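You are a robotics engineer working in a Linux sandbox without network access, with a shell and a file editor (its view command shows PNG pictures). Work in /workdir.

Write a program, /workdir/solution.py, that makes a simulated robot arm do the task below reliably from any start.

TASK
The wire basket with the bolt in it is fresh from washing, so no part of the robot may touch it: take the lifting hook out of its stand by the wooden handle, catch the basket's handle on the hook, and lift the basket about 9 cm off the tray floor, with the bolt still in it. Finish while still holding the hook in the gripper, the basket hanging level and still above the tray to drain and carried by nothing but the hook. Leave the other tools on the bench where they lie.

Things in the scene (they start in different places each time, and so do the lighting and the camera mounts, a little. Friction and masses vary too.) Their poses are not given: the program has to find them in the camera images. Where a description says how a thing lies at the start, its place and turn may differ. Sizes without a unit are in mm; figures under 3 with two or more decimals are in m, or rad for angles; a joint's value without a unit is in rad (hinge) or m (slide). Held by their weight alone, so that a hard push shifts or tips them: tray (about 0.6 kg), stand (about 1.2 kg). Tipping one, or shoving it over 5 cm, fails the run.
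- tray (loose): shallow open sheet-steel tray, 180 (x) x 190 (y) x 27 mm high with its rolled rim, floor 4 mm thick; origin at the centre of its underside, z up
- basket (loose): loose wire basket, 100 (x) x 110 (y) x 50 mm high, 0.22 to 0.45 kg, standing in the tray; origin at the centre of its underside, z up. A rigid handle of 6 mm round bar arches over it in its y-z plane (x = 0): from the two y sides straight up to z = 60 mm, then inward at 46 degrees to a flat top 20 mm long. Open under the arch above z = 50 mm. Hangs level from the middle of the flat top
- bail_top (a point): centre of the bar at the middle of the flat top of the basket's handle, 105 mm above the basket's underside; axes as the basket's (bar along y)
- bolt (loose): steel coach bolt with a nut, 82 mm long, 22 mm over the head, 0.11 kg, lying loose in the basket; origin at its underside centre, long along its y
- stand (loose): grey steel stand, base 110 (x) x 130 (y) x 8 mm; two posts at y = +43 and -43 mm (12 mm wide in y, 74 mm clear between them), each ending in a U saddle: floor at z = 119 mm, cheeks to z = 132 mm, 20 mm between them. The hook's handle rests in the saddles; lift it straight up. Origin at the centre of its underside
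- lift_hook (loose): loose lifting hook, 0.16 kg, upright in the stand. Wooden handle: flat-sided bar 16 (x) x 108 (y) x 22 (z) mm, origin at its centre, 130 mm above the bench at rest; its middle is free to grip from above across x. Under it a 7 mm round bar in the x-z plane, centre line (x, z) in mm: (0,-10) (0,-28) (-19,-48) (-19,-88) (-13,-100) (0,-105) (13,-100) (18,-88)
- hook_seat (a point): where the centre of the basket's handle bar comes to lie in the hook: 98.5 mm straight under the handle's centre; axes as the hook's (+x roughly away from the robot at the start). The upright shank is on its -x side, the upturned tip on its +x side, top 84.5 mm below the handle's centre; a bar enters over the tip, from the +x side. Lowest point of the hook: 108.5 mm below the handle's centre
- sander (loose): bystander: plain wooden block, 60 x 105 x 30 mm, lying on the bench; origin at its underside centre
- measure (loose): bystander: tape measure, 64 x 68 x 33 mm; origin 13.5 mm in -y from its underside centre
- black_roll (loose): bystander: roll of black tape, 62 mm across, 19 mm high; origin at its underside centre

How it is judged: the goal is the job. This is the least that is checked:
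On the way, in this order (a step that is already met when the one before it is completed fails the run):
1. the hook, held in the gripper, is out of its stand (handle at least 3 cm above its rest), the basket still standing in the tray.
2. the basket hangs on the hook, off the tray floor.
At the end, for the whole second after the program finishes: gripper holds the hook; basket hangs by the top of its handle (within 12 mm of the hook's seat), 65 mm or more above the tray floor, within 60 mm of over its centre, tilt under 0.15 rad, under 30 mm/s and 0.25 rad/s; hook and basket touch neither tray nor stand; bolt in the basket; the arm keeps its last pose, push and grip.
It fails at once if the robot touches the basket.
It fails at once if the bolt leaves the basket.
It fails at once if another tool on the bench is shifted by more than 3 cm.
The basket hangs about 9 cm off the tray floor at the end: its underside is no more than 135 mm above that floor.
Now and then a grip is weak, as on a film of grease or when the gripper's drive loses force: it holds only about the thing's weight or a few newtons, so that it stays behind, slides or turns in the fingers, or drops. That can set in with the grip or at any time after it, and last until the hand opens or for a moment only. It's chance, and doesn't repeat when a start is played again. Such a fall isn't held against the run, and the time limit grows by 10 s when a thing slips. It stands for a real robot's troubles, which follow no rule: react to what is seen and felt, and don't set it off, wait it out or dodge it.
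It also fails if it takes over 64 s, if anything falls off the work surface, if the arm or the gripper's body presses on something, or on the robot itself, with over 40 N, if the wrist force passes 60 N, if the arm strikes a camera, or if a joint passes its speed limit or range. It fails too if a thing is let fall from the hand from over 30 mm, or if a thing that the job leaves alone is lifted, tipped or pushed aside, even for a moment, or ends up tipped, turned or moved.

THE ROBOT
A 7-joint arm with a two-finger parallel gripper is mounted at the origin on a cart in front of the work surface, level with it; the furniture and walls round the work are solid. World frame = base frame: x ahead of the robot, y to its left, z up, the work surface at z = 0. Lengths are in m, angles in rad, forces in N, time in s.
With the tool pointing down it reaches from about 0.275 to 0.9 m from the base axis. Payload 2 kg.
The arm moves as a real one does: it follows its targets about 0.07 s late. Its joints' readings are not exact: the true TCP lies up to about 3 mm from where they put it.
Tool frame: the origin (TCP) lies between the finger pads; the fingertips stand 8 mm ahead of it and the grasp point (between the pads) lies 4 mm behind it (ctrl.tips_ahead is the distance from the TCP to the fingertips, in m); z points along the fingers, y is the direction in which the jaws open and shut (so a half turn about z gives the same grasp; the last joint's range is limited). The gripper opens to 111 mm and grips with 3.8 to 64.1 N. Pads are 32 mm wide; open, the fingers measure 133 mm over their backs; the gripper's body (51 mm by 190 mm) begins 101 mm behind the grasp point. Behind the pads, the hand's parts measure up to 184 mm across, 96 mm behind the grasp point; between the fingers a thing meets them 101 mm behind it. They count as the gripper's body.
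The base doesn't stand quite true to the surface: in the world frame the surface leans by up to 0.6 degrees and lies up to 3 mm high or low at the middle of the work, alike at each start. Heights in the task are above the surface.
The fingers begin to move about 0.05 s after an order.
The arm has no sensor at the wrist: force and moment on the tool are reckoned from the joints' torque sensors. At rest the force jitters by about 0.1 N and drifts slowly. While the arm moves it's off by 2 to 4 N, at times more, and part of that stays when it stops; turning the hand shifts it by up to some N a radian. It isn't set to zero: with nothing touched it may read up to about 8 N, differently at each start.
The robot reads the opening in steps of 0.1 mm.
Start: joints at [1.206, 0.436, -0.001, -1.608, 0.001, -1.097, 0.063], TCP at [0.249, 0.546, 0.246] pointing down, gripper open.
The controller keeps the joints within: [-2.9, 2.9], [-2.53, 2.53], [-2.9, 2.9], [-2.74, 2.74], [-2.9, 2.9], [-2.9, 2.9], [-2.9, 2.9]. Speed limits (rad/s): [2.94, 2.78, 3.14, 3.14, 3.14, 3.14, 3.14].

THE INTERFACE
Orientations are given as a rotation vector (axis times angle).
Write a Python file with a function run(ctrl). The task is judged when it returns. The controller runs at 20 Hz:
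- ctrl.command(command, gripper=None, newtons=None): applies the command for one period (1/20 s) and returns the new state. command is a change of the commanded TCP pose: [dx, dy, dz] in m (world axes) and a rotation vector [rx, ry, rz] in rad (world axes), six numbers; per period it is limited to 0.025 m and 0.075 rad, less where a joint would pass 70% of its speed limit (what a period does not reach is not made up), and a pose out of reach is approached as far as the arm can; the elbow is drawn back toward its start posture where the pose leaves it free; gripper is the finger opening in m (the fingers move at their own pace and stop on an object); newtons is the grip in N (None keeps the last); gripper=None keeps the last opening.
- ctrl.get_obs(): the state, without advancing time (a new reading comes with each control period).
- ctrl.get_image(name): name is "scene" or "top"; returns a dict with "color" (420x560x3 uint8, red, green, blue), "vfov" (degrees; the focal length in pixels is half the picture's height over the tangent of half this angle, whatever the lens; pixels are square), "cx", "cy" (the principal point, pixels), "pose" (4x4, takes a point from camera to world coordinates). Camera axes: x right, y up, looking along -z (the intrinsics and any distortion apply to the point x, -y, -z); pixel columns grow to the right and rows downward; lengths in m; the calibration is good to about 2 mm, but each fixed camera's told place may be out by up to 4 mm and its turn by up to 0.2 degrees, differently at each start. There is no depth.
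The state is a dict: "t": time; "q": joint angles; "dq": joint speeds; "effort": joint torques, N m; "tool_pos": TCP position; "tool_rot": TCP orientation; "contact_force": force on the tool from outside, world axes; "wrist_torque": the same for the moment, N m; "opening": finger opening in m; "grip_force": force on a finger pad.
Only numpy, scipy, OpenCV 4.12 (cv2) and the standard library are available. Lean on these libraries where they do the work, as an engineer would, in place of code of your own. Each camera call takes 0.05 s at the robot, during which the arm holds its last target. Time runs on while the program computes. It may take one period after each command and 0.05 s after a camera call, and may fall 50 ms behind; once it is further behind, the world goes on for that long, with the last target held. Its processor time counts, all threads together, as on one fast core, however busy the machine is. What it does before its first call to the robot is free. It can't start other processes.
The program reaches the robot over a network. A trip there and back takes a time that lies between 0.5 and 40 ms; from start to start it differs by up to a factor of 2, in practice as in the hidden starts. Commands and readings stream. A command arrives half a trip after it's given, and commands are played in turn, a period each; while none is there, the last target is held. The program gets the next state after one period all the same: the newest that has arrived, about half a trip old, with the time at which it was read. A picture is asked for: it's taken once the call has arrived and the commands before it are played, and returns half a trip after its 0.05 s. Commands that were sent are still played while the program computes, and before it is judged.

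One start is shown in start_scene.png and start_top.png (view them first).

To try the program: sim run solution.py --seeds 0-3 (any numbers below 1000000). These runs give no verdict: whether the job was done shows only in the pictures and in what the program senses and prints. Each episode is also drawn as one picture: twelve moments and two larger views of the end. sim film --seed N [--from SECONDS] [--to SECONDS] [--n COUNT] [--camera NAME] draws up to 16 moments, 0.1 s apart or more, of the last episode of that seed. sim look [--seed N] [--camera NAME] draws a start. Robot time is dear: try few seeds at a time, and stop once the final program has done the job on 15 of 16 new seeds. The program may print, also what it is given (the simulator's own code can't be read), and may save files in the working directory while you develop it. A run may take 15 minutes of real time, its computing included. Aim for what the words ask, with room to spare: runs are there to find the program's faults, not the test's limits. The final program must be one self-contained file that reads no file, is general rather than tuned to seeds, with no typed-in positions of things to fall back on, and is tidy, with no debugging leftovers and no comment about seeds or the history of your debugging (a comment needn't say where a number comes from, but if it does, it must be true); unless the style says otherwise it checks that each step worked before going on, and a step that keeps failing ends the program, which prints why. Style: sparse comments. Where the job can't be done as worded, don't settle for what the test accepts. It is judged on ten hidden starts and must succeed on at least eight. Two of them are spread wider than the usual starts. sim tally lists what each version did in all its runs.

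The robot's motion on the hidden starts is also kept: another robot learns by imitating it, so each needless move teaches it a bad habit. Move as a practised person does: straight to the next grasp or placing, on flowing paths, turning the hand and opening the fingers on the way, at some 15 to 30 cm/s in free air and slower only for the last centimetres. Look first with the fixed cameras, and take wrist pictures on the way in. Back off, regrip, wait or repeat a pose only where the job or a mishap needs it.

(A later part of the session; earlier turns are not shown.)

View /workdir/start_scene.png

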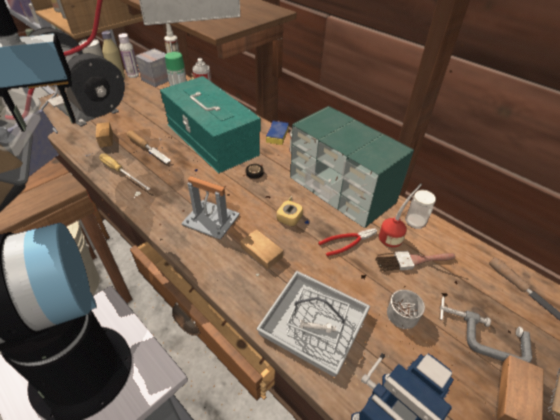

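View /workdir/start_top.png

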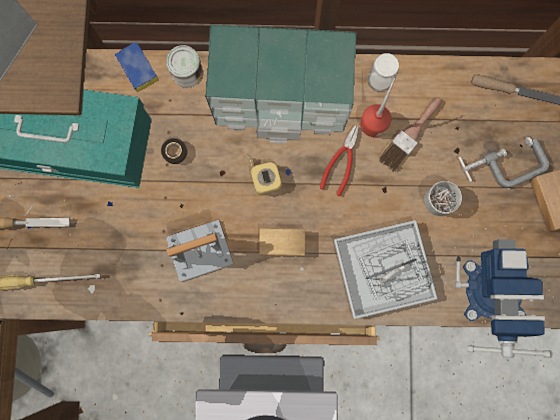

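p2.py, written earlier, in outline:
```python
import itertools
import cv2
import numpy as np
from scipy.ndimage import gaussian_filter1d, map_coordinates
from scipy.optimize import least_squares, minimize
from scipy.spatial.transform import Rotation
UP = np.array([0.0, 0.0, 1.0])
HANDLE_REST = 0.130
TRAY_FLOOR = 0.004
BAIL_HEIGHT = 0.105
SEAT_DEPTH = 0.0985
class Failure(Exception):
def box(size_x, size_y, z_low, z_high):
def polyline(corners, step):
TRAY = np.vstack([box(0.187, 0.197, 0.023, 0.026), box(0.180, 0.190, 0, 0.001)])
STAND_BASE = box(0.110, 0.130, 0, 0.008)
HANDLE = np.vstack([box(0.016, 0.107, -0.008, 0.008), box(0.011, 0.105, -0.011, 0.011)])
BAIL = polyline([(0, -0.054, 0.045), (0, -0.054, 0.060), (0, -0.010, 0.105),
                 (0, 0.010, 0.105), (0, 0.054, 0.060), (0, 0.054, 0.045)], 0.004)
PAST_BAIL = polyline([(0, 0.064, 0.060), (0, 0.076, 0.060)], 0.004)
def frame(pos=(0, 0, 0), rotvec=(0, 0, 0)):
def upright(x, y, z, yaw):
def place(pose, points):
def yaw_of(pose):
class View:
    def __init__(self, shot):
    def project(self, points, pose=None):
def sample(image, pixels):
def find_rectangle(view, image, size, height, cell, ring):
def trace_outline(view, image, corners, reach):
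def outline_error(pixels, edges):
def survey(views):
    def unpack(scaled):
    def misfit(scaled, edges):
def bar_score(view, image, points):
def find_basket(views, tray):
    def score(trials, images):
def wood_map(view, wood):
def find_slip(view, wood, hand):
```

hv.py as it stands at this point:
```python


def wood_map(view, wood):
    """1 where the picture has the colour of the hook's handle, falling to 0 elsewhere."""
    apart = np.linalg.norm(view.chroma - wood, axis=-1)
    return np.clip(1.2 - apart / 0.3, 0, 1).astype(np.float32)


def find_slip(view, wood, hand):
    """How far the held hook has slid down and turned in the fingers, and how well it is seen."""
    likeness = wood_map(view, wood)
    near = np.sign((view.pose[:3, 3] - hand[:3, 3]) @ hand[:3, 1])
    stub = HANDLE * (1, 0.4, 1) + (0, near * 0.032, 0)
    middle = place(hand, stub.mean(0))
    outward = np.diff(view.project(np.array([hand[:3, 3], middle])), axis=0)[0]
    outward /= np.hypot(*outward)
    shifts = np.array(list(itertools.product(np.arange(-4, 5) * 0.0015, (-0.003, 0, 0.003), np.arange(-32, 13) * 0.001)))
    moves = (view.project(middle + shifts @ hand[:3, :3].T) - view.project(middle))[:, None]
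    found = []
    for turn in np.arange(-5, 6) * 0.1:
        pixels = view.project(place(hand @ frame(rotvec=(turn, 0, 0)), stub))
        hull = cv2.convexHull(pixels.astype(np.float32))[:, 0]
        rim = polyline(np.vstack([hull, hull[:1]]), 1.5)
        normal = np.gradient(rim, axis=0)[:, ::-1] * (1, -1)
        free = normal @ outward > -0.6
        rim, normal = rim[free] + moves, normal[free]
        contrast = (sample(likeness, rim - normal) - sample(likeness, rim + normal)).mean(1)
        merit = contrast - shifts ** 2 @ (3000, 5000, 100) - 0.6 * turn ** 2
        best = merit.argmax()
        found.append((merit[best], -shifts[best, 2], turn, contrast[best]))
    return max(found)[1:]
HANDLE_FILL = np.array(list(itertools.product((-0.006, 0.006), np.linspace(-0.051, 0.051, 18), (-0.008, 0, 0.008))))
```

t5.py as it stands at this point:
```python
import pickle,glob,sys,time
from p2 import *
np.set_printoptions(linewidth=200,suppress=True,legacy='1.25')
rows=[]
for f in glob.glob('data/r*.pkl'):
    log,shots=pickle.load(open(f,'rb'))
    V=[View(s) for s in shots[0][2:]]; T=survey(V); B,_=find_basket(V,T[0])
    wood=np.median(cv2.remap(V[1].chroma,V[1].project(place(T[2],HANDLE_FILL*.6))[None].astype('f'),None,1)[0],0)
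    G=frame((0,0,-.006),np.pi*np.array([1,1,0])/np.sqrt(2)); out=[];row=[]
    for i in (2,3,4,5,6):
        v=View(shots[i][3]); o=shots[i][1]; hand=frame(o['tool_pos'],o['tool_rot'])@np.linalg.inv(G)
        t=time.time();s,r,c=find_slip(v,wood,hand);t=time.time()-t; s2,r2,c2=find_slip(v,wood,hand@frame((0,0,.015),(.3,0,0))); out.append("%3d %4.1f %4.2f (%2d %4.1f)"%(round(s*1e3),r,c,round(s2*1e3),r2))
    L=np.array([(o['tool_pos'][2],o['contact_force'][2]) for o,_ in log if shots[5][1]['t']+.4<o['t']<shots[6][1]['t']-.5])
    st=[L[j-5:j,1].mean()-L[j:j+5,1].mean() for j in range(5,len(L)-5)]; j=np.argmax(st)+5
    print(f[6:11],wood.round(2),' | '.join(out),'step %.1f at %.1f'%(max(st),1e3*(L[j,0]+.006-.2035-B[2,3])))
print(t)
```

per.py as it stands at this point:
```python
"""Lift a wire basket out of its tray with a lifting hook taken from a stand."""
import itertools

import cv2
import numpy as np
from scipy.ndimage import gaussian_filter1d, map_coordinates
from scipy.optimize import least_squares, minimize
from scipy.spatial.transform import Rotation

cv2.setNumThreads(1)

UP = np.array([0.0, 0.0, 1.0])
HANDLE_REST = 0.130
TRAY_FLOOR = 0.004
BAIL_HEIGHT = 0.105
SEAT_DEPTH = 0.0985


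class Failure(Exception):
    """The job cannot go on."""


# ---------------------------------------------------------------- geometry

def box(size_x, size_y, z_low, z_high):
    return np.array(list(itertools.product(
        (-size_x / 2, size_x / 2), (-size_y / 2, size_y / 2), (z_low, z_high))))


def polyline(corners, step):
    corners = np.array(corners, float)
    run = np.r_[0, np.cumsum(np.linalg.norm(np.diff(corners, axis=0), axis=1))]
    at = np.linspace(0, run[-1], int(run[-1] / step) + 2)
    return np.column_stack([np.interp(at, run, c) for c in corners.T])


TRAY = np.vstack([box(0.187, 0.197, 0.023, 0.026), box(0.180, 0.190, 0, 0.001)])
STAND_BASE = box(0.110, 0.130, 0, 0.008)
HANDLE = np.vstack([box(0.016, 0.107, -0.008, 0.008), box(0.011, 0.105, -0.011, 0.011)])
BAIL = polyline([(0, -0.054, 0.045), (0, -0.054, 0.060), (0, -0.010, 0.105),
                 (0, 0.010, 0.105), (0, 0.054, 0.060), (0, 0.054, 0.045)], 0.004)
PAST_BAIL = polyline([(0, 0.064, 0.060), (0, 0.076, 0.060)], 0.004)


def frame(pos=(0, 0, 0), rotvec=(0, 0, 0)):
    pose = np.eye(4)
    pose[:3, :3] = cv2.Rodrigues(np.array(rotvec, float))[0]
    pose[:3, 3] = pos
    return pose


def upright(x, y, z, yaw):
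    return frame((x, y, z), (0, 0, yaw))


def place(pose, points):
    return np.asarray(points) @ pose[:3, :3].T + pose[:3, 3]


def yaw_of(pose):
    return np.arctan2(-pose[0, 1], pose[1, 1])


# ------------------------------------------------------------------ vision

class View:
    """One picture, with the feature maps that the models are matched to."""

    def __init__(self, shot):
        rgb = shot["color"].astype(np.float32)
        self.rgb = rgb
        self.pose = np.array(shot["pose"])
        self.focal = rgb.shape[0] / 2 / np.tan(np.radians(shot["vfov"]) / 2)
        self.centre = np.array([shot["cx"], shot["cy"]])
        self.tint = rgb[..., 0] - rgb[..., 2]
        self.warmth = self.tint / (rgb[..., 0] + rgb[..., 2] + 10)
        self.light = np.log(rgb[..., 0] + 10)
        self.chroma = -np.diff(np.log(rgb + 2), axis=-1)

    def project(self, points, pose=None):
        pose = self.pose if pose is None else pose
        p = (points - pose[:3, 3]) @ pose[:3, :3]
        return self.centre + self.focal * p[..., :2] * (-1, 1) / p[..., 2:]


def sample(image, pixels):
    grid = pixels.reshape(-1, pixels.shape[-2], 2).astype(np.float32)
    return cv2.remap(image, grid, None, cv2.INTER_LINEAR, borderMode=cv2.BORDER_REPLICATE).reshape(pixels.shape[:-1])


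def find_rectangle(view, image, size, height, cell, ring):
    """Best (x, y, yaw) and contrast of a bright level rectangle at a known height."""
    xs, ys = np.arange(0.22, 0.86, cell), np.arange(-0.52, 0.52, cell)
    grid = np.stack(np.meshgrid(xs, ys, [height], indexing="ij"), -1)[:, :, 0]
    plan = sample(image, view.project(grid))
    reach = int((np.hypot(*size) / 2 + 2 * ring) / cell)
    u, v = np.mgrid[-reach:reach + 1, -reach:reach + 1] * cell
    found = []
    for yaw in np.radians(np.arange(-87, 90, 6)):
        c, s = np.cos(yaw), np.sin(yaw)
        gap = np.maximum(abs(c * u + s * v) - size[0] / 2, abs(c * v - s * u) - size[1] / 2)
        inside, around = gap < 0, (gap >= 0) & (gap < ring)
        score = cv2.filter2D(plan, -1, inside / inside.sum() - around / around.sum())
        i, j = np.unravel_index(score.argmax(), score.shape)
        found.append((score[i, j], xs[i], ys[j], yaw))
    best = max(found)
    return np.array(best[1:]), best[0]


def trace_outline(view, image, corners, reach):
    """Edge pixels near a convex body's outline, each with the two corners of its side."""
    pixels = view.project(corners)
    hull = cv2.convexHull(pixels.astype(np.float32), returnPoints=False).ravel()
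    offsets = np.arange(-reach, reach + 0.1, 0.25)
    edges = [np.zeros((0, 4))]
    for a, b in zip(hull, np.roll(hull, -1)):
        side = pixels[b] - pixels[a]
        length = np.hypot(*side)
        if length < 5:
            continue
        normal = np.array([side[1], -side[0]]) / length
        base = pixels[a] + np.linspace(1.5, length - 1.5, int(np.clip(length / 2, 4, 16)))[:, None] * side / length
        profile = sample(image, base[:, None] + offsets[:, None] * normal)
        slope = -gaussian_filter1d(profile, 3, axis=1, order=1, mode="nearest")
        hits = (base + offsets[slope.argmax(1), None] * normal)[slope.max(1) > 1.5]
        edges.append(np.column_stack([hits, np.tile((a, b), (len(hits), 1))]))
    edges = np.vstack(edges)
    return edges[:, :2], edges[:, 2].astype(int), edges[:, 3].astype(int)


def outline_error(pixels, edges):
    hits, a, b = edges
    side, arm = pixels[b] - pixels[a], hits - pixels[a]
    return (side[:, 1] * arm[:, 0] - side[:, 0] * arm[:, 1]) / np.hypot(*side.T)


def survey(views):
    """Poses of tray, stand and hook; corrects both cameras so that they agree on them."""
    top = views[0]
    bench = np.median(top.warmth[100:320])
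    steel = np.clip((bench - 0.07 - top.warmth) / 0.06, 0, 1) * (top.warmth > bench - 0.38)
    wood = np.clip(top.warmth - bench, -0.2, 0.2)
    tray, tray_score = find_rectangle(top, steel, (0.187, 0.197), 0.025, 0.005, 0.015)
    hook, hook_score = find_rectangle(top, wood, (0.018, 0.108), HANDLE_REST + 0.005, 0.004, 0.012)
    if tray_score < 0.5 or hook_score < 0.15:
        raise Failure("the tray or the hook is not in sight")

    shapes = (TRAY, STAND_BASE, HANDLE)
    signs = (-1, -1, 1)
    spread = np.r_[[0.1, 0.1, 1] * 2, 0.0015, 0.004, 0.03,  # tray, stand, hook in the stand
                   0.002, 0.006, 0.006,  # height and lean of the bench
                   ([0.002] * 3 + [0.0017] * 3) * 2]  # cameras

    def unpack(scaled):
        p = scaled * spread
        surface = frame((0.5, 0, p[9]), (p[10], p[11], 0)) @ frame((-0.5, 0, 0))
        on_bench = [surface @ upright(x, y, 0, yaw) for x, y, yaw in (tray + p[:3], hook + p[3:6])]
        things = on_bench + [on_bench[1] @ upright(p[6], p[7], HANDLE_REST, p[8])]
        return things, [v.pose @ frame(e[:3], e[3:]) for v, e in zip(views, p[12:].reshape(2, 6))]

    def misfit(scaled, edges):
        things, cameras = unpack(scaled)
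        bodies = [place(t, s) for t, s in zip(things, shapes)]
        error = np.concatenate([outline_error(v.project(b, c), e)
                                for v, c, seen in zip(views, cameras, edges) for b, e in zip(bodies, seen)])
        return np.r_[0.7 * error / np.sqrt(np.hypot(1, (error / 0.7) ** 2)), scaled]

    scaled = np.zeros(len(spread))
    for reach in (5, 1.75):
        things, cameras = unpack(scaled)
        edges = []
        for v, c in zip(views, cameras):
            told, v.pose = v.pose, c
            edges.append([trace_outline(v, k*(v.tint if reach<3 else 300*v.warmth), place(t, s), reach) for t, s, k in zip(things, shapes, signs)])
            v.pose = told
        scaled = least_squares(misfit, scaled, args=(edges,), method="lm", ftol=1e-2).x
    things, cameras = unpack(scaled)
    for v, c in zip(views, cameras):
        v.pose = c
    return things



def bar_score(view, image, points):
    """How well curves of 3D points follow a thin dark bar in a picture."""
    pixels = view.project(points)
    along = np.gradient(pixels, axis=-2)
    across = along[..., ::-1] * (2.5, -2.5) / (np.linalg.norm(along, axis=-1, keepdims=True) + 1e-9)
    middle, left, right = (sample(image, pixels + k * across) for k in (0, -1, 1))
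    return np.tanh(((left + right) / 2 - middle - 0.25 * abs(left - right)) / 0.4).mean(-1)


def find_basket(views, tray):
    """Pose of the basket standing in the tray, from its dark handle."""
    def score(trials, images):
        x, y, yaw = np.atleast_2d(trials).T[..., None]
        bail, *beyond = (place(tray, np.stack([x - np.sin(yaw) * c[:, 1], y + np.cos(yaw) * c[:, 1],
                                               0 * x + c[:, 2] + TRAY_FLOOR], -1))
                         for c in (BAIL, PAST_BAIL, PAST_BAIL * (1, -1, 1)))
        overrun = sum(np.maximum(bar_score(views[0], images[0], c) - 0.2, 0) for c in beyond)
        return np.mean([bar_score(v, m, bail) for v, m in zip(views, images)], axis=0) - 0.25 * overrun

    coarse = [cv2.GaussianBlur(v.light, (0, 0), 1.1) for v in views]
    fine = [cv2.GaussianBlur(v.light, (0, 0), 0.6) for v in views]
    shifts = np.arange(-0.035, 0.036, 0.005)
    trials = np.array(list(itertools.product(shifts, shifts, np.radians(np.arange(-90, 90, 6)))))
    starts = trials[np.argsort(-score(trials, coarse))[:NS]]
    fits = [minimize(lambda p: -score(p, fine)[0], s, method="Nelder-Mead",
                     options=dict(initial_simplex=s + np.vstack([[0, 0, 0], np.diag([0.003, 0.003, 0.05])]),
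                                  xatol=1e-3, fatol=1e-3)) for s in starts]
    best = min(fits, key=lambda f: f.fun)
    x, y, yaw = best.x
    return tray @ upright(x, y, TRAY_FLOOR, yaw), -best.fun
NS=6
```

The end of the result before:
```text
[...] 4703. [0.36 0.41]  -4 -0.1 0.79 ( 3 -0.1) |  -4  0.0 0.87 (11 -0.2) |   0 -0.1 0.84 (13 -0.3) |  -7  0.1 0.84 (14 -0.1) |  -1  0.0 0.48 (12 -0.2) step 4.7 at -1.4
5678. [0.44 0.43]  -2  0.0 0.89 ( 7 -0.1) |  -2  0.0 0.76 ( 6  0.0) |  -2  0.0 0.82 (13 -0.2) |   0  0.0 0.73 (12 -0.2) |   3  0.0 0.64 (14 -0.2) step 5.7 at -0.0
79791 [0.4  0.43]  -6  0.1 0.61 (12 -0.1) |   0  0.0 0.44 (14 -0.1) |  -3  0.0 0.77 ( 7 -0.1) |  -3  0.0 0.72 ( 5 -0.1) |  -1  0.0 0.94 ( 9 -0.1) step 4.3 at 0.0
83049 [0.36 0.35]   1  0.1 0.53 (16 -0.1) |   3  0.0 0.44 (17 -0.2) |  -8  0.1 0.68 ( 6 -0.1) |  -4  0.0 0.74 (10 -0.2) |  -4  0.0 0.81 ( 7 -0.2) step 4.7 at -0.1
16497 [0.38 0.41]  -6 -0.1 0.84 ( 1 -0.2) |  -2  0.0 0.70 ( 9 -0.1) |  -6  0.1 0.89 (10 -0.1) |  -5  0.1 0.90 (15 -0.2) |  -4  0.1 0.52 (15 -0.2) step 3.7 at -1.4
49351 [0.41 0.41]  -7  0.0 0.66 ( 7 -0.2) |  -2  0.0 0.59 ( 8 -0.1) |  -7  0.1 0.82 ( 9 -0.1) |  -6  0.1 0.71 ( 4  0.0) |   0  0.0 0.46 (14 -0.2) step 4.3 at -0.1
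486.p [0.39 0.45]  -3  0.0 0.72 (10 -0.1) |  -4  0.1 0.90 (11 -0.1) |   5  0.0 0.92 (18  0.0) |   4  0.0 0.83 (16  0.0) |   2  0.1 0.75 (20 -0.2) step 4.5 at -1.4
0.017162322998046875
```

```bash
cd /workdir; cat > hv.py <<'E'


def wood_map(view, wood):
    """1 where the picture has the colour of the hook's handle, falling to 0 elsewhere."""
    apart = np.linalg.norm(view.chroma - wood, axis=-1)
    return np.clip(1.2 - apart / 0.3, 0, 1).astype(np.float32)


def handle_sag(view, wood, hook):
    """How far the handle's near end is seen below where it should be, and how clearly."""
    likeness = wood_map(view, wood)
    near = np.sign((view.pose[:3, 3] - hook[:3, 3]) @ hook[:3, 1])
    end = place(hook, HANDLE * (1, 0.4, 1) + (0, near * 0.032, 0))
    middle = end.mean(0)
    outward = view.project(middle) - view.project(hook[:3, 3])
    hull = cv2.convexHull(view.project(end).astype(np.float32))[:, 0]
    rim = polyline(np.vstack([hull, hull[:1]]), 1.5)
    normal = np.gradient(rim, axis=0)[:, ::-1] * (1, -1)
    free = normal @ outward > -0.6 * np.hypot(*outward)
    shifts = np.array(list(itertools.product(np.arange(-6, 7) * 0.001, [0], np.arange(-32, 16) * 0.001)))
    rim = rim[free] + (view.project(middle + shifts @ hook[:3, :3].T) - view.project(middle))[:, None]
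    contrast = (sample(likeness, rim - normal[free]) - sample(likeness, rim + normal[free])).mean(1)
    best = np.argmax(contrast - shifts ** 2 @ (3000, 0, 50))
    return -shifts[best, 2], contrast[best]
E
cat > mo1.py <<'E'
PERIOD = 0.05
GRIP_DEPTH = 0.013
GRIP_FORCE = 50.0
JAWS_OPEN = 0.040
ENTRY_DEPTH = 0.070
LIFT = 0.090
FAST, SLOW, CREEP = 0.28, 0.08, 0.012
TOOL = frame((0, 0, -GRIP_DEPTH), np.pi * np.array([1, 1, 0]) / np.sqrt(2))
def shifted(pose, x=0.0, z=0.0): return pose @ frame((x, 0, z))
def twist(a, b): return np.r_[b[:3, 3] - a[:3, 3], Rotation.from_matrix(b[:3, :3] @ a[:3, :3].T).as_rotvec()]
class Arm:
    def __init__(self, ctrl):
        self.ctrl=ctrl; self.obs=ctrl.get_obs(); self.target=self.pose
    @property
    def pose(self): return frame(self.obs["tool_pos"], self.obs["tool_rot"])@np.linalg.inv(TOOL)
    def step(self, d=np.zeros(6), **grip):
        self.obs=self.ctrl.command(d,**grip)
        t=frame(rotvec=d[3:])@self.target; t[:3,3]=self.target[:3,3]+d[:3]; self.target=t
    def move(self, legs, **grip):
        steps=[]; last=self.target
        for pose,speed in legs:
            d=twist(last,pose)
            n=int(np.ceil(max(np.linalg.norm(d[:3])/speed,np.linalg.norm(d[3:])/1.0,1e-3)/.05))
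            steps+= [d/n]*n; last=pose
        k=np.hanning(10)[1:-1];k/=k.sum()
        for d in np.column_stack([np.convolve(c,k) for c in np.array(steps).T]): self.step(d,**grip)
import pickle
def run(ctrl):
    arm=Arm(ctrl); shots=[]
    def snap(): shots.append((ctrl.get_image('top'),ctrl.get_image('scene'),ctrl.get_obs()))
    snap(); home=arm.target
    V=[View(s) for s in shots[0][:2]]
    k=int(abs(V[0].pose[0,3])*1e7)%100000
    tray,stand,hook=survey(V); basket,_=find_basket(V,tray)
    arm.move([(shifted(hook,0,.075),.3),(shifted(hook,0,.03),.2),(hook,.08)],gripper=.04)
    for i in range(5): arm.step(gripper=0,newtons=50)
    snap(); print(k,arm.obs['opening'],arm.obs['contact_force'])
    B=shifted(basket,0,.175)
    mode={83049:'air',5678:'air',49664:'low',4703:'low',16497:'transit',99042:'hover'}[k]
    P=[(shifted(hook,0,.015),.08),(shifted(hook,0,.135),.28)]
    if mode=='transit':
        m=shifted(hook,0,.13); m[:2,3]=.6*hook[:2,3]+.4*B[:2,3]; P+=[(m,.28)]
    else: P+=[(shifted(B,-.045,.07),.28),(shifted(B,-.045,0),.2)]
    if mode in('air','low'): P+=[(B,.08),(shifted(B,0,.03),.06)]
    if mode=='air': P+=[(shifted(B,0,.1),.1)]
    arm.move(P); snap()
    for i in range(8): arm.step(gripper=.018)
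    arm.move([(shifted(arm.target,0,.08),.28)]); snap()
    arm.move([(home,.28)]); snap()
    pickle.dump(shots,open(f'data/d{k}.pkl','wb'))
E
cat per.py hv.py > p2.py; cat p2.py mo1.py > dev1.py; sed -i 's/s,r,c=find_slip/r=r2=0;s,c=handle_sag/; s/s2,r2,c2=find_slip(v,wood,hand@frame((0,0,.015),(.3,0,0)))/s2,c2=handle_sag(v,wood,hand@frame((0,0,.015)))/; s/HANDLE_FILL\*.6/HANDLE*.4/' t5.py; python3 t5.py; sim run dev1.py --seeds 0-3;  sim run dev1.py --seeds 12-13
cat > t6.py <<'E'
import pickle,glob
from p2 import *
rows=[]
for k in [83049,5678,49664,4703,16497,99042]:
    S=pickle.load(open(f'data/d{k}.pkl','rb')); row=[]
    for c in (0,1):
        v=View(S[-1][c]); o=v.project(S[2][2]['tool_pos']*[1,1,0]+[0,0,.05])
        row.append(cv2.resize(cv2.getRectSubPix(S[-1][c]['color'],(150,150),tuple(map(float,o))),None,fx=3,fy=3,interpolation=cv2.INTER_CUBIC))
    rows.append(np.hstack(row))
cv2.imwrite('a.png',np.hstack([np.vstack(rows[::2]),np.vstack(rows[1::2])])[...,::-1])
E
python3 t6.py
```

View /workdir/a.png

```text
85692 [0.39 0.41]   0  0.0 0.61 (15  0.0) |   4  0.0 0.52 (18  0.0) |   0  0.0 0.71 (14  0.0) |   0  0.0 0.64 (15  0.0) |   0  0.0 0.94 (15  0.0) step 5.8 at 1.5
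49664 [0.36 0.42]  -5  0.0 0.68 (10  0.0) |   0  0.0 0.63 (16  0.0) |  -5  0.0 0.78 ( 9  0.0) |  -6  0.0 0.85 ( 9  0.0) |  -4  0.0 0.89 (11  0.0) step 4.3 at -0.0
99884 [0.34 0.41]  -3  0.0 0.79 (12  0.0) |   0  0.0 0.92 (15  0.0) |  -2  0.0 0.76 (13  0.0) |   0  0.0 0.63 (15  0.0) |   0  0.0 0.41 (15  0.0) step 5.0 at 1.4
99042 [0.38 0.42]  -6  0.0 0.89 ( 9  0.0) |  -4  0.0 0.96 (11  0.0) |  -7  0.0 0.85 ( 7  0.0) |  -6  0.0 0.72 ( 9  0.0) |  -3  0.0 0.69 (12  0.0) step 4.1 at -1.4
61920 [0.34 0.35]  -4  0.0 0.60 (11  0.0) |  -2  0.0 0.69 (13  0.0) |  -3  0.0 0.88 (12  0.0) |  -2  0.0 0.73 (12  0.0) |   1  0.0 0.47 (15  0.0) step 3.0 at 0.1
4703. [0.35 0.41]  -5  0.0 0.75 ( 7  0.0) |  -4  0.0 0.87 (11  0.0) | -10  0.0 0.83 ( 5  0.0) |  -6  0.0 0.74 ( 9  0.0) |  -5  0.0 0.48 (13  0.0) step 4.7 at -1.4
5678. [0.44 0.43]  -3  0.0 0.88 (11  0.0) |  -2  0.0 0.76 (13  0.0) |  -2  0.0 0.82 (11  0.0) |   0  0.0 0.73 (14  0.0) |   3  0.0 0.64 (17  0.0) step 5.7 at -0.0
79791 [0.4  0.43]  -3  0.0 0.59 (11  0.0) |   0  0.0 0.45 (14  0.0) |  -3  0.0 0.78 (12  0.0) |  -2  0.0 0.72 (12  0.0) |   0  0.0 0.94 (14  0.0) step 4.3 at 0.0
83049 [0.36 0.35]   0  0.0 0.50 (15  0.0) |   2  0.0 0.40 (15  0.0) |  -4  0.0 0.66 (11  0.0) |  -4  0.0 0.74 (10  0.0) |  -4  0.0 0.82 (11  0.0) step 4.7 at -0.1
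16497 [0.38 0.41] -12  0.0 0.85 ( 2  0.0) |  -1  0.0 0.71 (14  0.0) |  -4  0.0 0.88 ( 8  0.0) |  -3  0.0 0.88 (12  0.0) |  -2  0.0 0.51 (13  0.0) step 3.7 at -1.4
49351 [0.41 0.41]  -7  0.0 0.67 ( 8  0.0) |  -2  0.0 0.60 (12  0.0) | -12  0.0 0.81 ( 3  0.0) | -10  0.0 0.67 ( 5  0.0) |  -4  0.0 0.45 (11  0.0) step 4.3 at -0.1
486.p [0.39 0.45]  -3  0.0 0.73 (11  0.0) |  -1  0.0 0.89 (14  0.0) |   0  0.0 0.91 (15  0.0) |   0  0.0 0.82 (14  0.0) |   1  0.0 0.74 (16  0.0) step 4.5 at -1.4
0.0055921077728271484
seed 0: ran (13.62 s, 0.35 s of it while the program computed)
  peaks (forces smoothed over 0.04 s; joint_speed as a share of its limit): {'wrist_N': 6.65, 'joint_speed': 0.37}
  printed:
    83049 0.015738 [-3.48155062  3.02201997 -6.60306827]
seed 1: ran (13.63 s, 0.36 s of it while the program computed)
  peaks (forces smoothed over 0.04 s; joint_speed as a share of its limit): {'wrist_N': 7.46, 'joint_speed': 0.3}
  printed:
    5678 0.015738 [ 1.06816995 -0.65760268 -0.38259708]
seed 2: ran (12.92 s, 0.39 s of it while the program computed)
  peaks (forces smoothed over 0.04 s; joint_speed as a share of its limit): {'wrist_N': 5.06, 'joint_speed': 0.26}
  printed:
    49664 0.015738 [ 0.61836218 -1.39947527 -4.6376478 ]
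seed 3: ran (13.0 s, 0.38 s of it while the program computed)
  peaks (forces smoothed over 0.04 s; joint_speed as a share of its limit): {'wrist_N': 6.21, 'joint_speed': 0.3}
  printed:
    4703 0.015738 [ 1.69251974 -0.6120393  -1.01212514]
seed 0 drawn, picture: /workdir/pics/film_28_0.png
seed 1 drawn, picture: /workdir/pics/film_28_1.png
seed 2 drawn, picture: /workdir/pics/film_28_2.png
seed 3 drawn, picture: /workdir/pics/film_28_3.png
4 run
seed 12: ran (10.09 s, 0.38 s of it while the program computed)
  peaks (forces smoothed over 0.04 s; joint_speed as a share of its limit): {'wrist_N': 2.71, 'joint_speed': 0.23}
  printed:
    16497 0.015738 [ 2.2088488   4.18466686 -1.76627399]
seed 13: ran (12.28 s, 0.35 s of it while the program computed)
  peaks (forces smoothed over 0.04 s; joint_speed as a share of its limit): {'wrist_N': 2.82, 'joint_speed': 0.27}
  printed:
    99042 0.015738 [-0.04956696  7.56037711  1.31027712]
seed 12 drawn, picture: /workdir/pics/film_30_12.png
seed 13 drawn, picture: /workdir/pics/film_30_13.png
2 run
```

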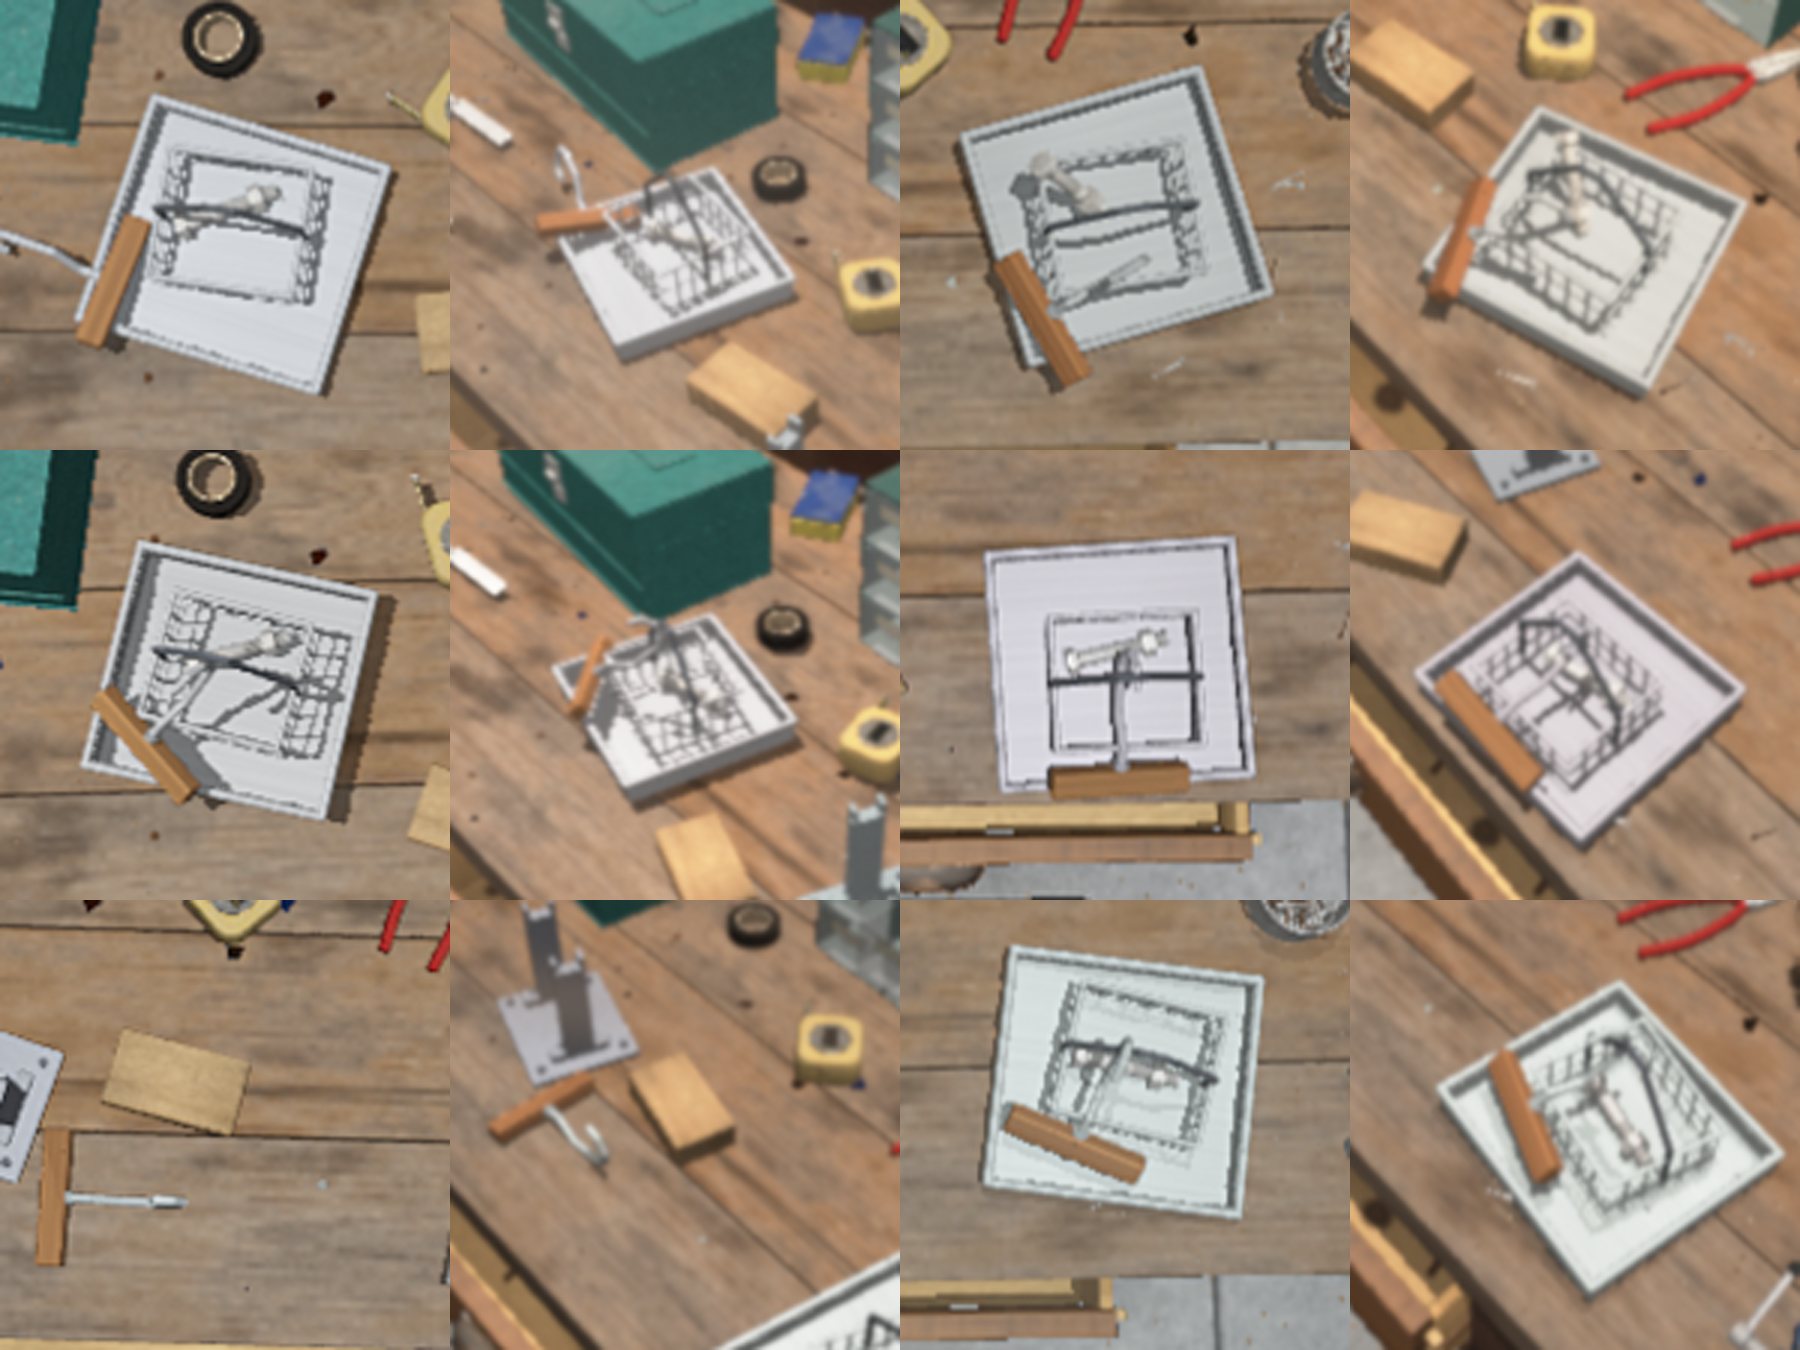

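```bash
cd /workdir; cat > solution.py <<'E'
"""Take a lifting hook from its stand and lift a wire basket out of its tray with it."""
import itertools

import cv2
import numpy as np
from scipy.ndimage import gaussian_filter1d
from scipy.optimize import least_squares, minimize

cv2.setNumThreads(1)

HANDLE_REST = 0.130
HANDLE_WIDTH = 0.016
TRAY_FLOOR = 0.004
BAIL_HEIGHT = 0.105
SEAT_DEPTH = 0.0985

GRIP_DEPTH = 0.013  # TCP below the handle's centre
GRIP_FORCE = 45.0
JAWS_OPEN = 0.040
ENTRY_DEPTH = 0.070  # bail below the handle's centre as it passes over the hook's tip
STANDOFF = 0.042
LIFT = 0.090

PERIOD = 0.05
FAST, BRISK, SLOW, CREEP = 0.28, 0.16, 0.08, 0.012
TURN_RATE = 1.1
WRIST_RANGE = 2.75
ATTEMPTS = 4
DEADLINE = 60.0


class Failure(Exception):
    """The job cannot go on."""


class Mishap(Exception):
    """A step did not work, but the hook is still in the hand."""


class HookLost(Exception):
    """The fingers have closed on nothing."""


# ---------------------------------------------------------------- geometry

def box(size_x, size_y, z_low, z_high):
    return np.array(list(itertools.product(
        (-size_x / 2, size_x / 2), (-size_y / 2, size_y / 2), (z_low, z_high))))


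def polyline(corners, step):
    corners = np.array(corners, float)
    length = np.r_[0, np.cumsum(np.linalg.norm(np.diff(corners, axis=0), axis=1))]
    at = np.linspace(0, length[-1], int(length[-1] / step) + 2)
    return np.column_stack([np.interp(at, length, c) for c in corners.T])


def frame(pos=(0, 0, 0), rotvec=(0, 0, 0)):
    pose = np.eye(4)
    pose[:3, :3] = cv2.Rodrigues(np.array(rotvec, float))[0]
    pose[:3, 3] = pos
    return pose


def upright(x, y, z, yaw):
    return frame((x, y, z), (0, 0, yaw))


def place(pose, points):
    return np.asarray(points) @ pose[:3, :3].T + pose[:3, 3]


def waypoint(pose, x=0.0, z=0.0):
    """(x, y, z, yaw) of a point of a thing, facing away from the robot."""
    pos = place(pose, (0, 0, z))
    ahead = pose[:3, 0] * np.sign(pose[0, 0])
    return np.r_[pos + x * ahead, np.arctan2(ahead[1], ahead[0])]


TRAY = np.vstack([box(0.187, 0.197, 0.023, 0.026), box(0.180, 0.190, 0, 0.001)])
STAND_BASE = box(0.110, 0.130, 0, 0.008)
HANDLE = np.vstack([box(0.016, 0.107, -0.008, 0.008), box(0.011, 0.105, -0.011, 0.011)])
BASKET = box(0.100, 0.110, 0, 0.050)
BAIL = polyline([(0, -0.054, 0.045), (0, -0.054, 0.060), (0, -0.010, BAIL_HEIGHT),
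                 (0, 0.010, BAIL_HEIGHT), (0, 0.054, 0.060), (0, 0.054, 0.045)], 0.004)


# ------------------------------------------------------------------ vision

class View:
    """One picture, with the feature maps that the models are matched to."""

    def __init__(self, shot, pose=None):
        rgb = shot["color"].astype(np.float32)
        red, blue = rgb[..., 0], rgb[..., 2]
        self.pose = np.array(shot["pose"]) if pose is None else pose
        self.focal = rgb.shape[0] / 2 / np.tan(np.radians(shot["vfov"]) / 2)
        self.centre = np.array([shot["cx"], shot["cy"]])
        self.tint = (red - blue) / 300
        self.warmth = (red - blue) / (red + blue + 10)
        self.chroma = np.diff(np.log(rgb + 2), axis=-1)
        self.light = 2 * np.log(red + 10) - np.log(blue + 10)  # low on dark, bluish steel

    def project(self, points, pose=None):
        pose = self.pose if pose is None else pose
        p = (points - pose[:3, 3]) @ pose[:3, :3]
        return self.centre + self.focal * p[..., :2] * (-1, 1) / p[..., 2:]


def sample(image, pixels):
    grid = pixels.reshape(-1, pixels.shape[-2], 2).astype(np.float32)
    values = cv2.remap(image, grid, None, cv2.INTER_LINEAR, borderMode=cv2.BORDER_REPLICATE)
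    return values.reshape(pixels.shape[:-1] + image.shape[2:])


def find_rectangle(view, image, size, height, cell):
    """Best (x, y, yaw) and contrast of a bright level rectangle at a known height."""
    xs, ys = np.arange(0.22, 0.86, cell), np.arange(-0.52, 0.52, cell)
    grid = np.stack(np.meshgrid(xs, ys, [height], indexing="ij"), -1)[:, :, 0]
    plan = sample(image, view.project(grid))
    reach = int(np.hypot(*size) / 2 / cell) + 6
    u, v = np.mgrid[-reach:reach + 1, -reach:reach + 1] * cell
    found = []
    for yaw in np.radians(np.arange(-87, 90, 6)):
        c, s = np.cos(yaw), np.sin(yaw)
        gap = np.maximum(abs(c * u + s * v) - size[0] / 2, abs(c * v - s * u) - size[1] / 2)
        inside, around = gap < 0, (gap >= 0) & (gap < 3 * cell)
        score = cv2.filter2D(plan, -1, inside / inside.sum() - around / around.sum())
        i, j = np.unravel_index(score.argmax(), score.shape)
        found.append((score[i, j], xs[i], ys[j], yaw))
    best = max(found)
    return np.array(best[1:]), best[0]


def trace_outline(image, corners, reach):
    """Edge pixels round a bright convex body, each with the two corners of its side."""
    hull = cv2.convexHull(corners.astype(np.float32), returnPoints=False).ravel()
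    offsets = np.arange(-reach, reach + 0.1, 0.25)
    edges = [np.zeros((0, 4))]
    for a, b in zip(hull, np.roll(hull, -1)):
        length = np.linalg.norm(corners[b] - corners[a])
        if length < 5:
            continue
        along = (corners[b] - corners[a]) / length
        normal = np.array([along[1], -along[0]])
        base = corners[a] + np.outer(np.linspace(1.5, length - 1.5, int(np.clip(length / 2, 4, 16))), along)
        profile = sample(image, base[:, None] + np.outer(offsets, normal))
        slope = -gaussian_filter1d(profile, 3, axis=1, order=1, mode="nearest")
        hits = (base + np.outer(offsets[slope.argmax(1)], normal))[slope.max(1) > 0.005]
        edges.append(np.column_stack([hits, np.tile((a, b), (len(hits), 1))]))
    edges = np.vstack(edges)
    return edges[:, :2], edges[:, 2].astype(int), edges[:, 3].astype(int)


def outline_error(corners, edges):
    hits, a, b = edges
    side, to_hit = corners[b] - corners[a], hits - corners[a]
    return (side[:, 1] * to_hit[:, 0] - side[:, 0] * to_hit[:, 1]) / np.hypot(*side.T)


def survey(top, scene):
    """Poses of the tray and the resting hook; corrects both cameras so that they agree."""
    warmth = top.warmth - np.median(top.warmth[100:320])
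    steel = np.clip((-0.07 - warmth) / 0.06, 0, 1) * (warmth > -0.38)
    tray, tray_score = find_rectangle(top, steel, np.ptp(TRAY, axis=0)[:2], 0.025, 0.005)
    hook, hook_score = find_rectangle(top, np.clip(warmth, -0.2, 0.2), (0.018, 0.108), HANDLE_REST + 0.005, 0.004)
    if tray_score < 0.5:
        raise Failure("the tray is not in sight")
    if hook_score < 0.15:
        raise Failure("the hook is not in its stand")

    views = (top, scene)
    spread = np.r_[[0.1, 0.1, 1] * 2, 0.0015, 0.004, 0.03,  # tray, stand, hook in the stand
                   0.002, 0.006, 0.006,  # height and lean of the bench
                   ([0.002] * 3 + [0.0017] * 3) * 2]  # cameras

    def unpack(scaled):
        p = scaled * spread
        bench = frame((0.5, 0, p[9]), (p[10], p[11], 0)) @ frame((-0.5, 0, 0))
        things = [bench @ upright(x, y, 0, yaw) for x, y, yaw in (tray + p[:3], hook + p[3:6])]
        things.append(things[1] @ upright(p[6], p[7], HANDLE_REST, p[8]))
        return things, [v.pose @ frame(e[:3], e[3:]) for v, e in zip(views, p[12:].reshape(2, 6))]

    def outlines(scaled):
        things, cameras = unpack(scaled)
        return [v.project(place(t, shape), c) for v, c in zip(views, cameras)
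                for t, shape in zip(things, (TRAY, STAND_BASE, HANDLE))]

    def misfit(scaled, edges):
        error = np.concatenate([outline_error(o, e) for o, e in zip(outlines(scaled), edges)])
        return np.r_[0.7 * error / np.sqrt(np.hypot(1, (error / 0.7) ** 2)), scaled]

    scaled = np.zeros(len(spread))
    # Warmth ignores shadows; tint places an edge more exactly.
    for images, reach in (([v.warmth for v in views], 5), ([v.tint for v in views], 1.75)):
        signed = [sign * image for image in images for sign in (-1, -1, 1)]
        edges = [trace_outline(image, o, reach) for image, o in zip(signed, outlines(scaled))]
        scaled = least_squares(misfit, scaled, args=(edges,), method="lm", ftol=1e-2).x
    things, (top.pose, scene.pose) = unpack(scaled)
    return things[0], things[2]


def bar_score(view, image, points):
    """How well curves of 3D points follow a thin dark bar in a picture."""
    pixels = view.project(points)
    along = np.gradient(pixels, axis=-2)
    across = along[..., ::-1] * (2.5, -2.5) / (np.linalg.norm(along, axis=-1, keepdims=True) + 1e-9)
    middle, left, right = (sample(image, pixels + k * across) for k in (0, -1, 1))
    return np.tanh(((left + right) / 2 - middle - 0.25 * abs(left - right)) / 0.4).mean(-1)


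def find_basket(views, tray):
    """Pose of the basket standing in the tray, from its dark bail."""
    def score(trials, images):
        x, y, yaw = np.atleast_2d(trials).T[..., None]
        bail = np.stack(np.broadcast_arrays(
            x - np.sin(yaw) * BAIL[:, 1], y + np.cos(yaw) * BAIL[:, 1], TRAY_FLOOR + BAIL[:, 2]), -1)
        return np.mean([bar_score(v, m, place(tray, bail)) for v, m in zip(views, images)], axis=0)

    coarse, fine = ([cv2.GaussianBlur(v.light, (0, 0), blur) for v in views] for blur in (1.1, 0.6))
    shifts = np.arange(-0.035, 0.036, 0.005)
    trials = np.array(list(itertools.product(shifts, shifts, np.radians(np.arange(-90, 90, 6)))))
    simplex = np.vstack([np.zeros(3), np.diag([0.003, 0.003, 0.05])])
    fits = [minimize(lambda p: -score(p, fine)[0], start, method="Nelder-Mead",
                     options=dict(initial_simplex=start + simplex, xatol=1e-3, fatol=1e-3))
            for start in trials[np.argsort(-score(trials, coarse))[:10]]]
    # Between near ties, the fit nearer the tray's middle wins.
    best = min(fits, key=lambda fit: fit.fun + 80 * fit.x[:2] @ fit.x[:2])
    if -best.fun < 0.3:
        raise Failure("the basket is not standing in the tray")
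    x, y, yaw = best.x
    return tray @ upright(x, y, TRAY_FLOOR, yaw)


def handle_sag(view, wood, hook):
    """How far the handle's near end is seen below where it should be, and how clearly."""
    likeness = np.clip(1.2 - np.linalg.norm(view.chroma - wood, axis=-1) / 0.3, 0, 1)
    near = np.sign((view.pose[:3, 3] - hook[:3, 3]) @ hook[:3, 1])
    end = place(hook, HANDLE * (1, 0.4, 1) + (0, near * 0.032, 0))
    middle = end.mean(0)
    outward = view.project(middle) - view.project(hook[:3, 3])
    hull = cv2.convexHull(view.project(end).astype(np.float32))[:, 0]
    rim = polyline(np.vstack([hull, hull[:1]]), 1.5)
    normal = np.gradient(rim, axis=0)[:, ::-1] * (1, -1)
    free = normal @ outward > -0.6 * np.hypot(*outward)
    shifts = np.array(list(itertools.product(range(-6, 7), [0], range(-32, 16)))) * 0.001
    rim = rim[free] + (view.project(middle + shifts @ hook[:3, :3].T) - view.project(middle))[:, None]
    contrast = (sample(likeness, rim - normal[free]) - sample(likeness, rim + normal[free])).mean(1)
    best = np.argmax(contrast - shifts ** 2 @ (3000, 0, 50))
    return -shifts[best, 2], contrast[best]


class Bench:
    """What the cameras tell of the things on the bench."""

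    def __init__(self, ctrl):
        self.ctrl = ctrl
        top, scene = (View(ctrl.get_image(name)) for name in ("top", "scene"))
        self.tray, self.rest = survey(top, scene)
        self.cameras = {"top": top.pose, "scene": scene.pose}
        self.wood = np.median(sample(top.chroma, top.project(place(self.rest, HANDLE * 0.4))), axis=0)
        if not self.hook_in_stand(scene):
            raise Failure("the hook is not in its stand")
        self.wood = np.median(sample(scene.chroma, scene.project(place(self.rest, HANDLE * 0.4))), axis=0)
        self.basket = find_basket((top, scene), self.tray)

    def look(self, name="scene"):
        return View(self.ctrl.get_image(name), self.cameras[name])

    def hook_in_stand(self, view):
        sag, contrast = handle_sag(view, self.wood, self.rest)
        return -0.012 < sag < 0.007 and contrast > 0.25

    def refind_basket(self):
        self.basket = find_basket((self.look("top"), self.look()), self.tray)

    def at_stand(self, z=0.0):
        return waypoint(self.rest, z=z)

    def at_bail(self, x, z):
        return waypoint(self.basket, x, BAIL_HEIGHT + z)


# ------------------------------------------------------------------ motion

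class Arm:
    """Moves the place of the handle in the fingers through (x, y, z, yaw) waypoints.

    Steps pass through a smoothing window, so successive legs blend into one path.
    """

    WINDOW = np.hanning(10)[1:-1] / np.hanning(10).sum()

    def __init__(self, ctrl, stops):
        self.ctrl = ctrl
        self.obs = ctrl.get_obs()
        wrist = [np.arctan2(y, x) - yaw - np.pi / 2 for x, y, _, yaw in stops]
        self.jaw_turn = -np.pi / 2 if min(wrist) > -WRIST_RANGE else np.pi / 2
        self.home = self.goal = self.pose()
        self.pending = np.zeros((len(self.WINDOW), 4))
        self.jaws = JAWS_OPEN
        self.holding = False
        self.loads = []

    def pose(self):
        obs = self.ctrl.get_obs()
        tool = frame(rotvec=obs["tool_rot"])
        return np.r_[obs["tool_pos"] + (0, 0, GRIP_DEPTH), np.arctan2(tool[1, 0], tool[0, 0]) + self.jaw_turn]

    def load(self, periods=3):
        """Mean downward force on the hand, with an unknown offset."""
        return np.mean(self.loads[-periods:])

    def grip_is_weak(self):
        return self.obs["grip_force"] < 0.6 * GRIP_FORCE

    def step(self, change=(0, 0, 0, 0)):
        self.goal = self.goal + change
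        self.pending += np.outer(self.WINDOW, change)
        dx, dy, dz, turn = self.pending[0]
        self.pending = np.vstack([self.pending[1:], np.zeros(4)])
        self.obs = self.ctrl.command([dx, dy, dz, 0, 0, turn], gripper=self.jaws, newtons=GRIP_FORCE)
        self.loads.append(-self.obs["contact_force"][2])
        if self.holding and self.obs["opening"] < 0.6 * HANDLE_WIDTH:
            self.holding = False
            raise HookLost("the hook slipped out of the fingers")

    def glide(self, goal, speed, until=lambda: False):
        """Head for a waypoint without stopping there; True if `until` cut the leg short."""
        leg = goal - self.goal
        count = int(np.ceil(max(np.linalg.norm(leg[:3]) / speed, abs(leg[3]) / TURN_RATE) / PERIOD))
        for _ in range(count):
            self.step(leg / count)
            if until():
                return True
        return False

    def settle(self):
        while self.pending.any():
            self.step()

    def halt(self):
        self.goal = self.goal - self.pending.sum(0)
        self.pending[:] = 0

    def close(self):
        self.jaws = 0.0
        for _ in range(12):
            before = self.obs["opening"]
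            self.step()
            if self.obs["grip_force"] > 1 and abs(self.obs["opening"] - before) < 0.0003:
                break
        self.holding = abs(self.obs["opening"] - HANDLE_WIDTH) < 0.003

    def open(self):
        self.jaws, self.holding = JAWS_OPEN, False
        for _ in range(12):
            self.step()
            if self.obs["opening"] > JAWS_OPEN - 0.003:
                break


# --------------------------------------------------------------------- job

def sag_in_hand(arm, bench):
    view = bench.look()
    return handle_sag(view, bench.wood, upright(*arm.pose()))[0]


def reach_hook(arm, bench):
    if np.linalg.norm((arm.goal - bench.at_stand())[:2]) > 0.004:
        arm.glide(bench.at_stand(0.070), FAST)
    arm.glide(bench.at_stand(0.015), BRISK)


def take_hook(arm, bench):
    arm.glide(bench.at_stand(), SLOW)
    arm.settle()
    arm.close()
    if not arm.holding:
        raise HookLost("the fingers did not close on the handle")
    if (arm.grip_is_weak() or arm.glide(bench.at_stand(0.020), SLOW, arm.grip_is_weak)
            or arm.glide(bench.at_stand(0.135), FAST, arm.grip_is_weak)):
        raise Mishap("the grip is weak")


def carry_to_basket(arm, bench):
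    """Bring the hook down in front of the bail; returns its sag in the fingers."""
    if arm.glide(bench.at_bail(-STANDOFF, 0.140), FAST, arm.grip_is_weak):
        raise Mishap("the grip is weak")
    arm.glide(bench.at_bail(-STANDOFF, ENTRY_DEPTH + 0.012), BRISK)
    arm.settle()
    sag = sag_in_hand(arm, bench)
    if sag > 0.009 or arm.grip_is_weak():
        raise Mishap("the hook is slipping in the fingers")
    return sag


def lift_basket(arm, bench, sag):
    arm.glide(bench.at_bail(-STANDOFF + 0.005, ENTRY_DEPTH), SLOW)
    arm.glide(bench.at_bail(0, ENTRY_DEPTH), SLOW)
    arm.glide(bench.at_bail(0, SEAT_DEPTH - 0.004), SLOW)
    # Creeping lets the basket find its balance on the floor instead of swinging off it.
    arm.glide(bench.at_bail(0, SEAT_DEPTH - 0.003), CREEP)
    unloaded = arm.load(5)
    felt = arm.glide(bench.at_bail(0, SEAT_DEPTH + 0.016), CREEP, lambda: arm.load() > unloaded + 1.8)
    takeoff = arm.pose()[2] - bench.at_bail(0, 0)[2]
    if felt:
        arm.glide(bench.at_bail(0, takeoff + 0.006), CREEP)
        arm.glide(bench.at_bail(0, takeoff + 0.012), SLOW)
    arm.settle()
    if not felt or arm.grip_is_weak() or sag_in_hand(arm, bench) > sag + 0.009:
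        unhook(arm, bench)
        raise Mishap("the basket does not come up with the hand")
    arm.glide(bench.at_bail(0, takeoff + LIFT), BRISK)
    arm.settle()


def unhook(arm, bench):
    """Set the basket down and back the hook out from under the bail."""
    sag = max(sag_in_hand(arm, bench), 0)
    arm.glide(bench.at_bail(0, ENTRY_DEPTH + sag), SLOW)
    arm.glide(bench.at_bail(-STANDOFF, ENTRY_DEPTH + sag), SLOW)


def put_hook_back(arm, bench):
    """Seat the hook in its saddles and let go, ready for a fresh grip."""
    if np.linalg.norm((arm.goal - bench.at_stand())[:2]) > 0.004:
        above = bench.at_stand(0.155)
        arm.glide(np.r_[arm.goal[:2], above[2], arm.goal[3]], BRISK)
        arm.glide(above, FAST)
    if arm.goal[2] > bench.at_stand(0.035)[2]:
        arm.glide(bench.at_stand(0.035), BRISK)
    free = arm.load(5)
    if arm.glide(bench.at_stand(), 2 * CREEP, lambda: arm.load(1) < free - 7):
        arm.halt()
    arm.open()


def do_job(ctrl):
    bench = Bench(ctrl)
    arm = Arm(ctrl, (bench.at_stand(), bench.at_bail(-STANDOFF, 0)))
    reach_hook(arm, bench)
    take_hook(arm, bench)
    lift_basket(arm, bench, carry_to_basket(arm, bench))


def run(ctrl):
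    try:
        do_job(ctrl)
    except (Failure, Mishap, HookLost) as why:
        print(f"Stopped: {why}.")
E
cat > wrap.py <<'E'

import pickle
_run=run
class Spy:
    def __init__(s,c): s.c=c; s.log=[]; s.shots=[]; s.n=0; s.state=0
    def get_obs(s): return s.c.get_obs()
    def get_image(s,n):
        i=s.c.get_image(n); s.shots.append((n,i,s.c.get_obs())); return i
    def command(s,d,gripper=None,newtons=None):
        o=fault(s,d,gripper,newtons); s.log.append(o); return o
def fault(s,d,g,n): return s.c.command(d,gripper=g,newtons=n)
_hs=handle_sag
def handle_sag(*a):
    r=_hs(*a); print('sag %.0f %.2f'%(r[0]*1e3,r[1]),end='; '); return r
EXTRA=24
def run(ctrl):
    s=Spy(ctrl); _run(s); n=len(s.shots); t=ctrl.get_obs()['t']
    for i in range(EXTRA): s.get_image('scene')
    s.get_image('top')
    k=int(abs(s.shots[0][1]['pose'][0,3])*1e7)%100000
    print('id',k,'t %.1f'%t); pickle.dump((s.log,s.shots,n),open(f'data/s{k}.pkl','wb'))
E
cat solution.py wrap.py > dev2.py; echo "EXTRA=50" >> dev2.py; sim run dev2.py --seeds 20-27 | grep -v drawn
```

```text
seed 20: ran (13.89 s, 0.46 s of it while the program computed)
  peaks (forces smoothed over 0.04 s; joint_speed as a share of its limit): {'wrist_N': 6.37, 'joint_speed': 0.34}
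  printed:
    sag -4 0.68; sag -0 0.86; sag 6 0.60; id 60157 t 9.8
seed 21: ran (14.27 s, 0.39 s of it while the program computed)
  peaks (forces smoothed over 0.04 s; joint_speed as a share of its limit): {'wrist_N': 6.62, 'joint_speed': 0.24}
  printed:
    sag -3 0.57; sag -4 0.65; sag -6 0.47; id 86385 t 10.3
seed 22: ran (9.97 s, 0.46 s of it while the program computed)
  peaks (forces smoothed over 0.04 s; joint_speed as a share of its limit): {'wrist_N': 3.6, 'joint_speed': 0.36}
  printed:
    sag -4 0.44; sag 10 0.26; Stopped: the hook is slipping in the fingers.
    id 33050 t 5.9
seed 23: ran (14.4 s, 0.38 s of it while the program computed)
  peaks (forces smoothed over 0.04 s; joint_speed as a share of its limit): {'wrist_N': 8.02, 'joint_speed': 0.29}
  printed:
    sag -4 0.70; sag -6 0.71; sag -3 0.84; id 32015 t 10.4
seed 24: ran (7.07 s, 0.36 s of it while the program computed)
  peaks (forces smoothed over 0.04 s; joint_speed as a share of its limit): {'wrist_N': 4.66, 'joint_speed': 0.21}
  printed:
    sag -2 0.81; Stopped: the grip is weak.
    id 91659 t 3.1
seed 25: ran (4.3 s, 0.21 s of it while the program computed)
  peaks (forces smoothed over 0.04 s; joint_speed as a share of its limit): {'wrist_N': 0.04, 'joint_speed': 0.0}
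  printed:
    sag 17 0.13; Stopped: the hook is not in its stand.
    id 20486 t 0.3
seed 26: ran (8.52 s, 0.47 s of it while the program computed)
  peaks (forces smoothed over 0.04 s; joint_speed as a share of its limit): {'wrist_N': 4.99, 'joint_speed': 0.29}
  printed:
    sag -1 0.65; Stopped: the grip is weak.
    id 3991 t 4.4
seed 27: ran (14.74 s, 0.34 s of it while the program computed)
  peaks (forces smoothed over 0.04 s; joint_speed as a share of its limit): {'wrist_N': 7.49, 'joint_speed': 0.29}
  printed:
    sag -2 0.31; sag -3 0.78; sag -1 0.55; id 71498 t 10.7
8 run
```

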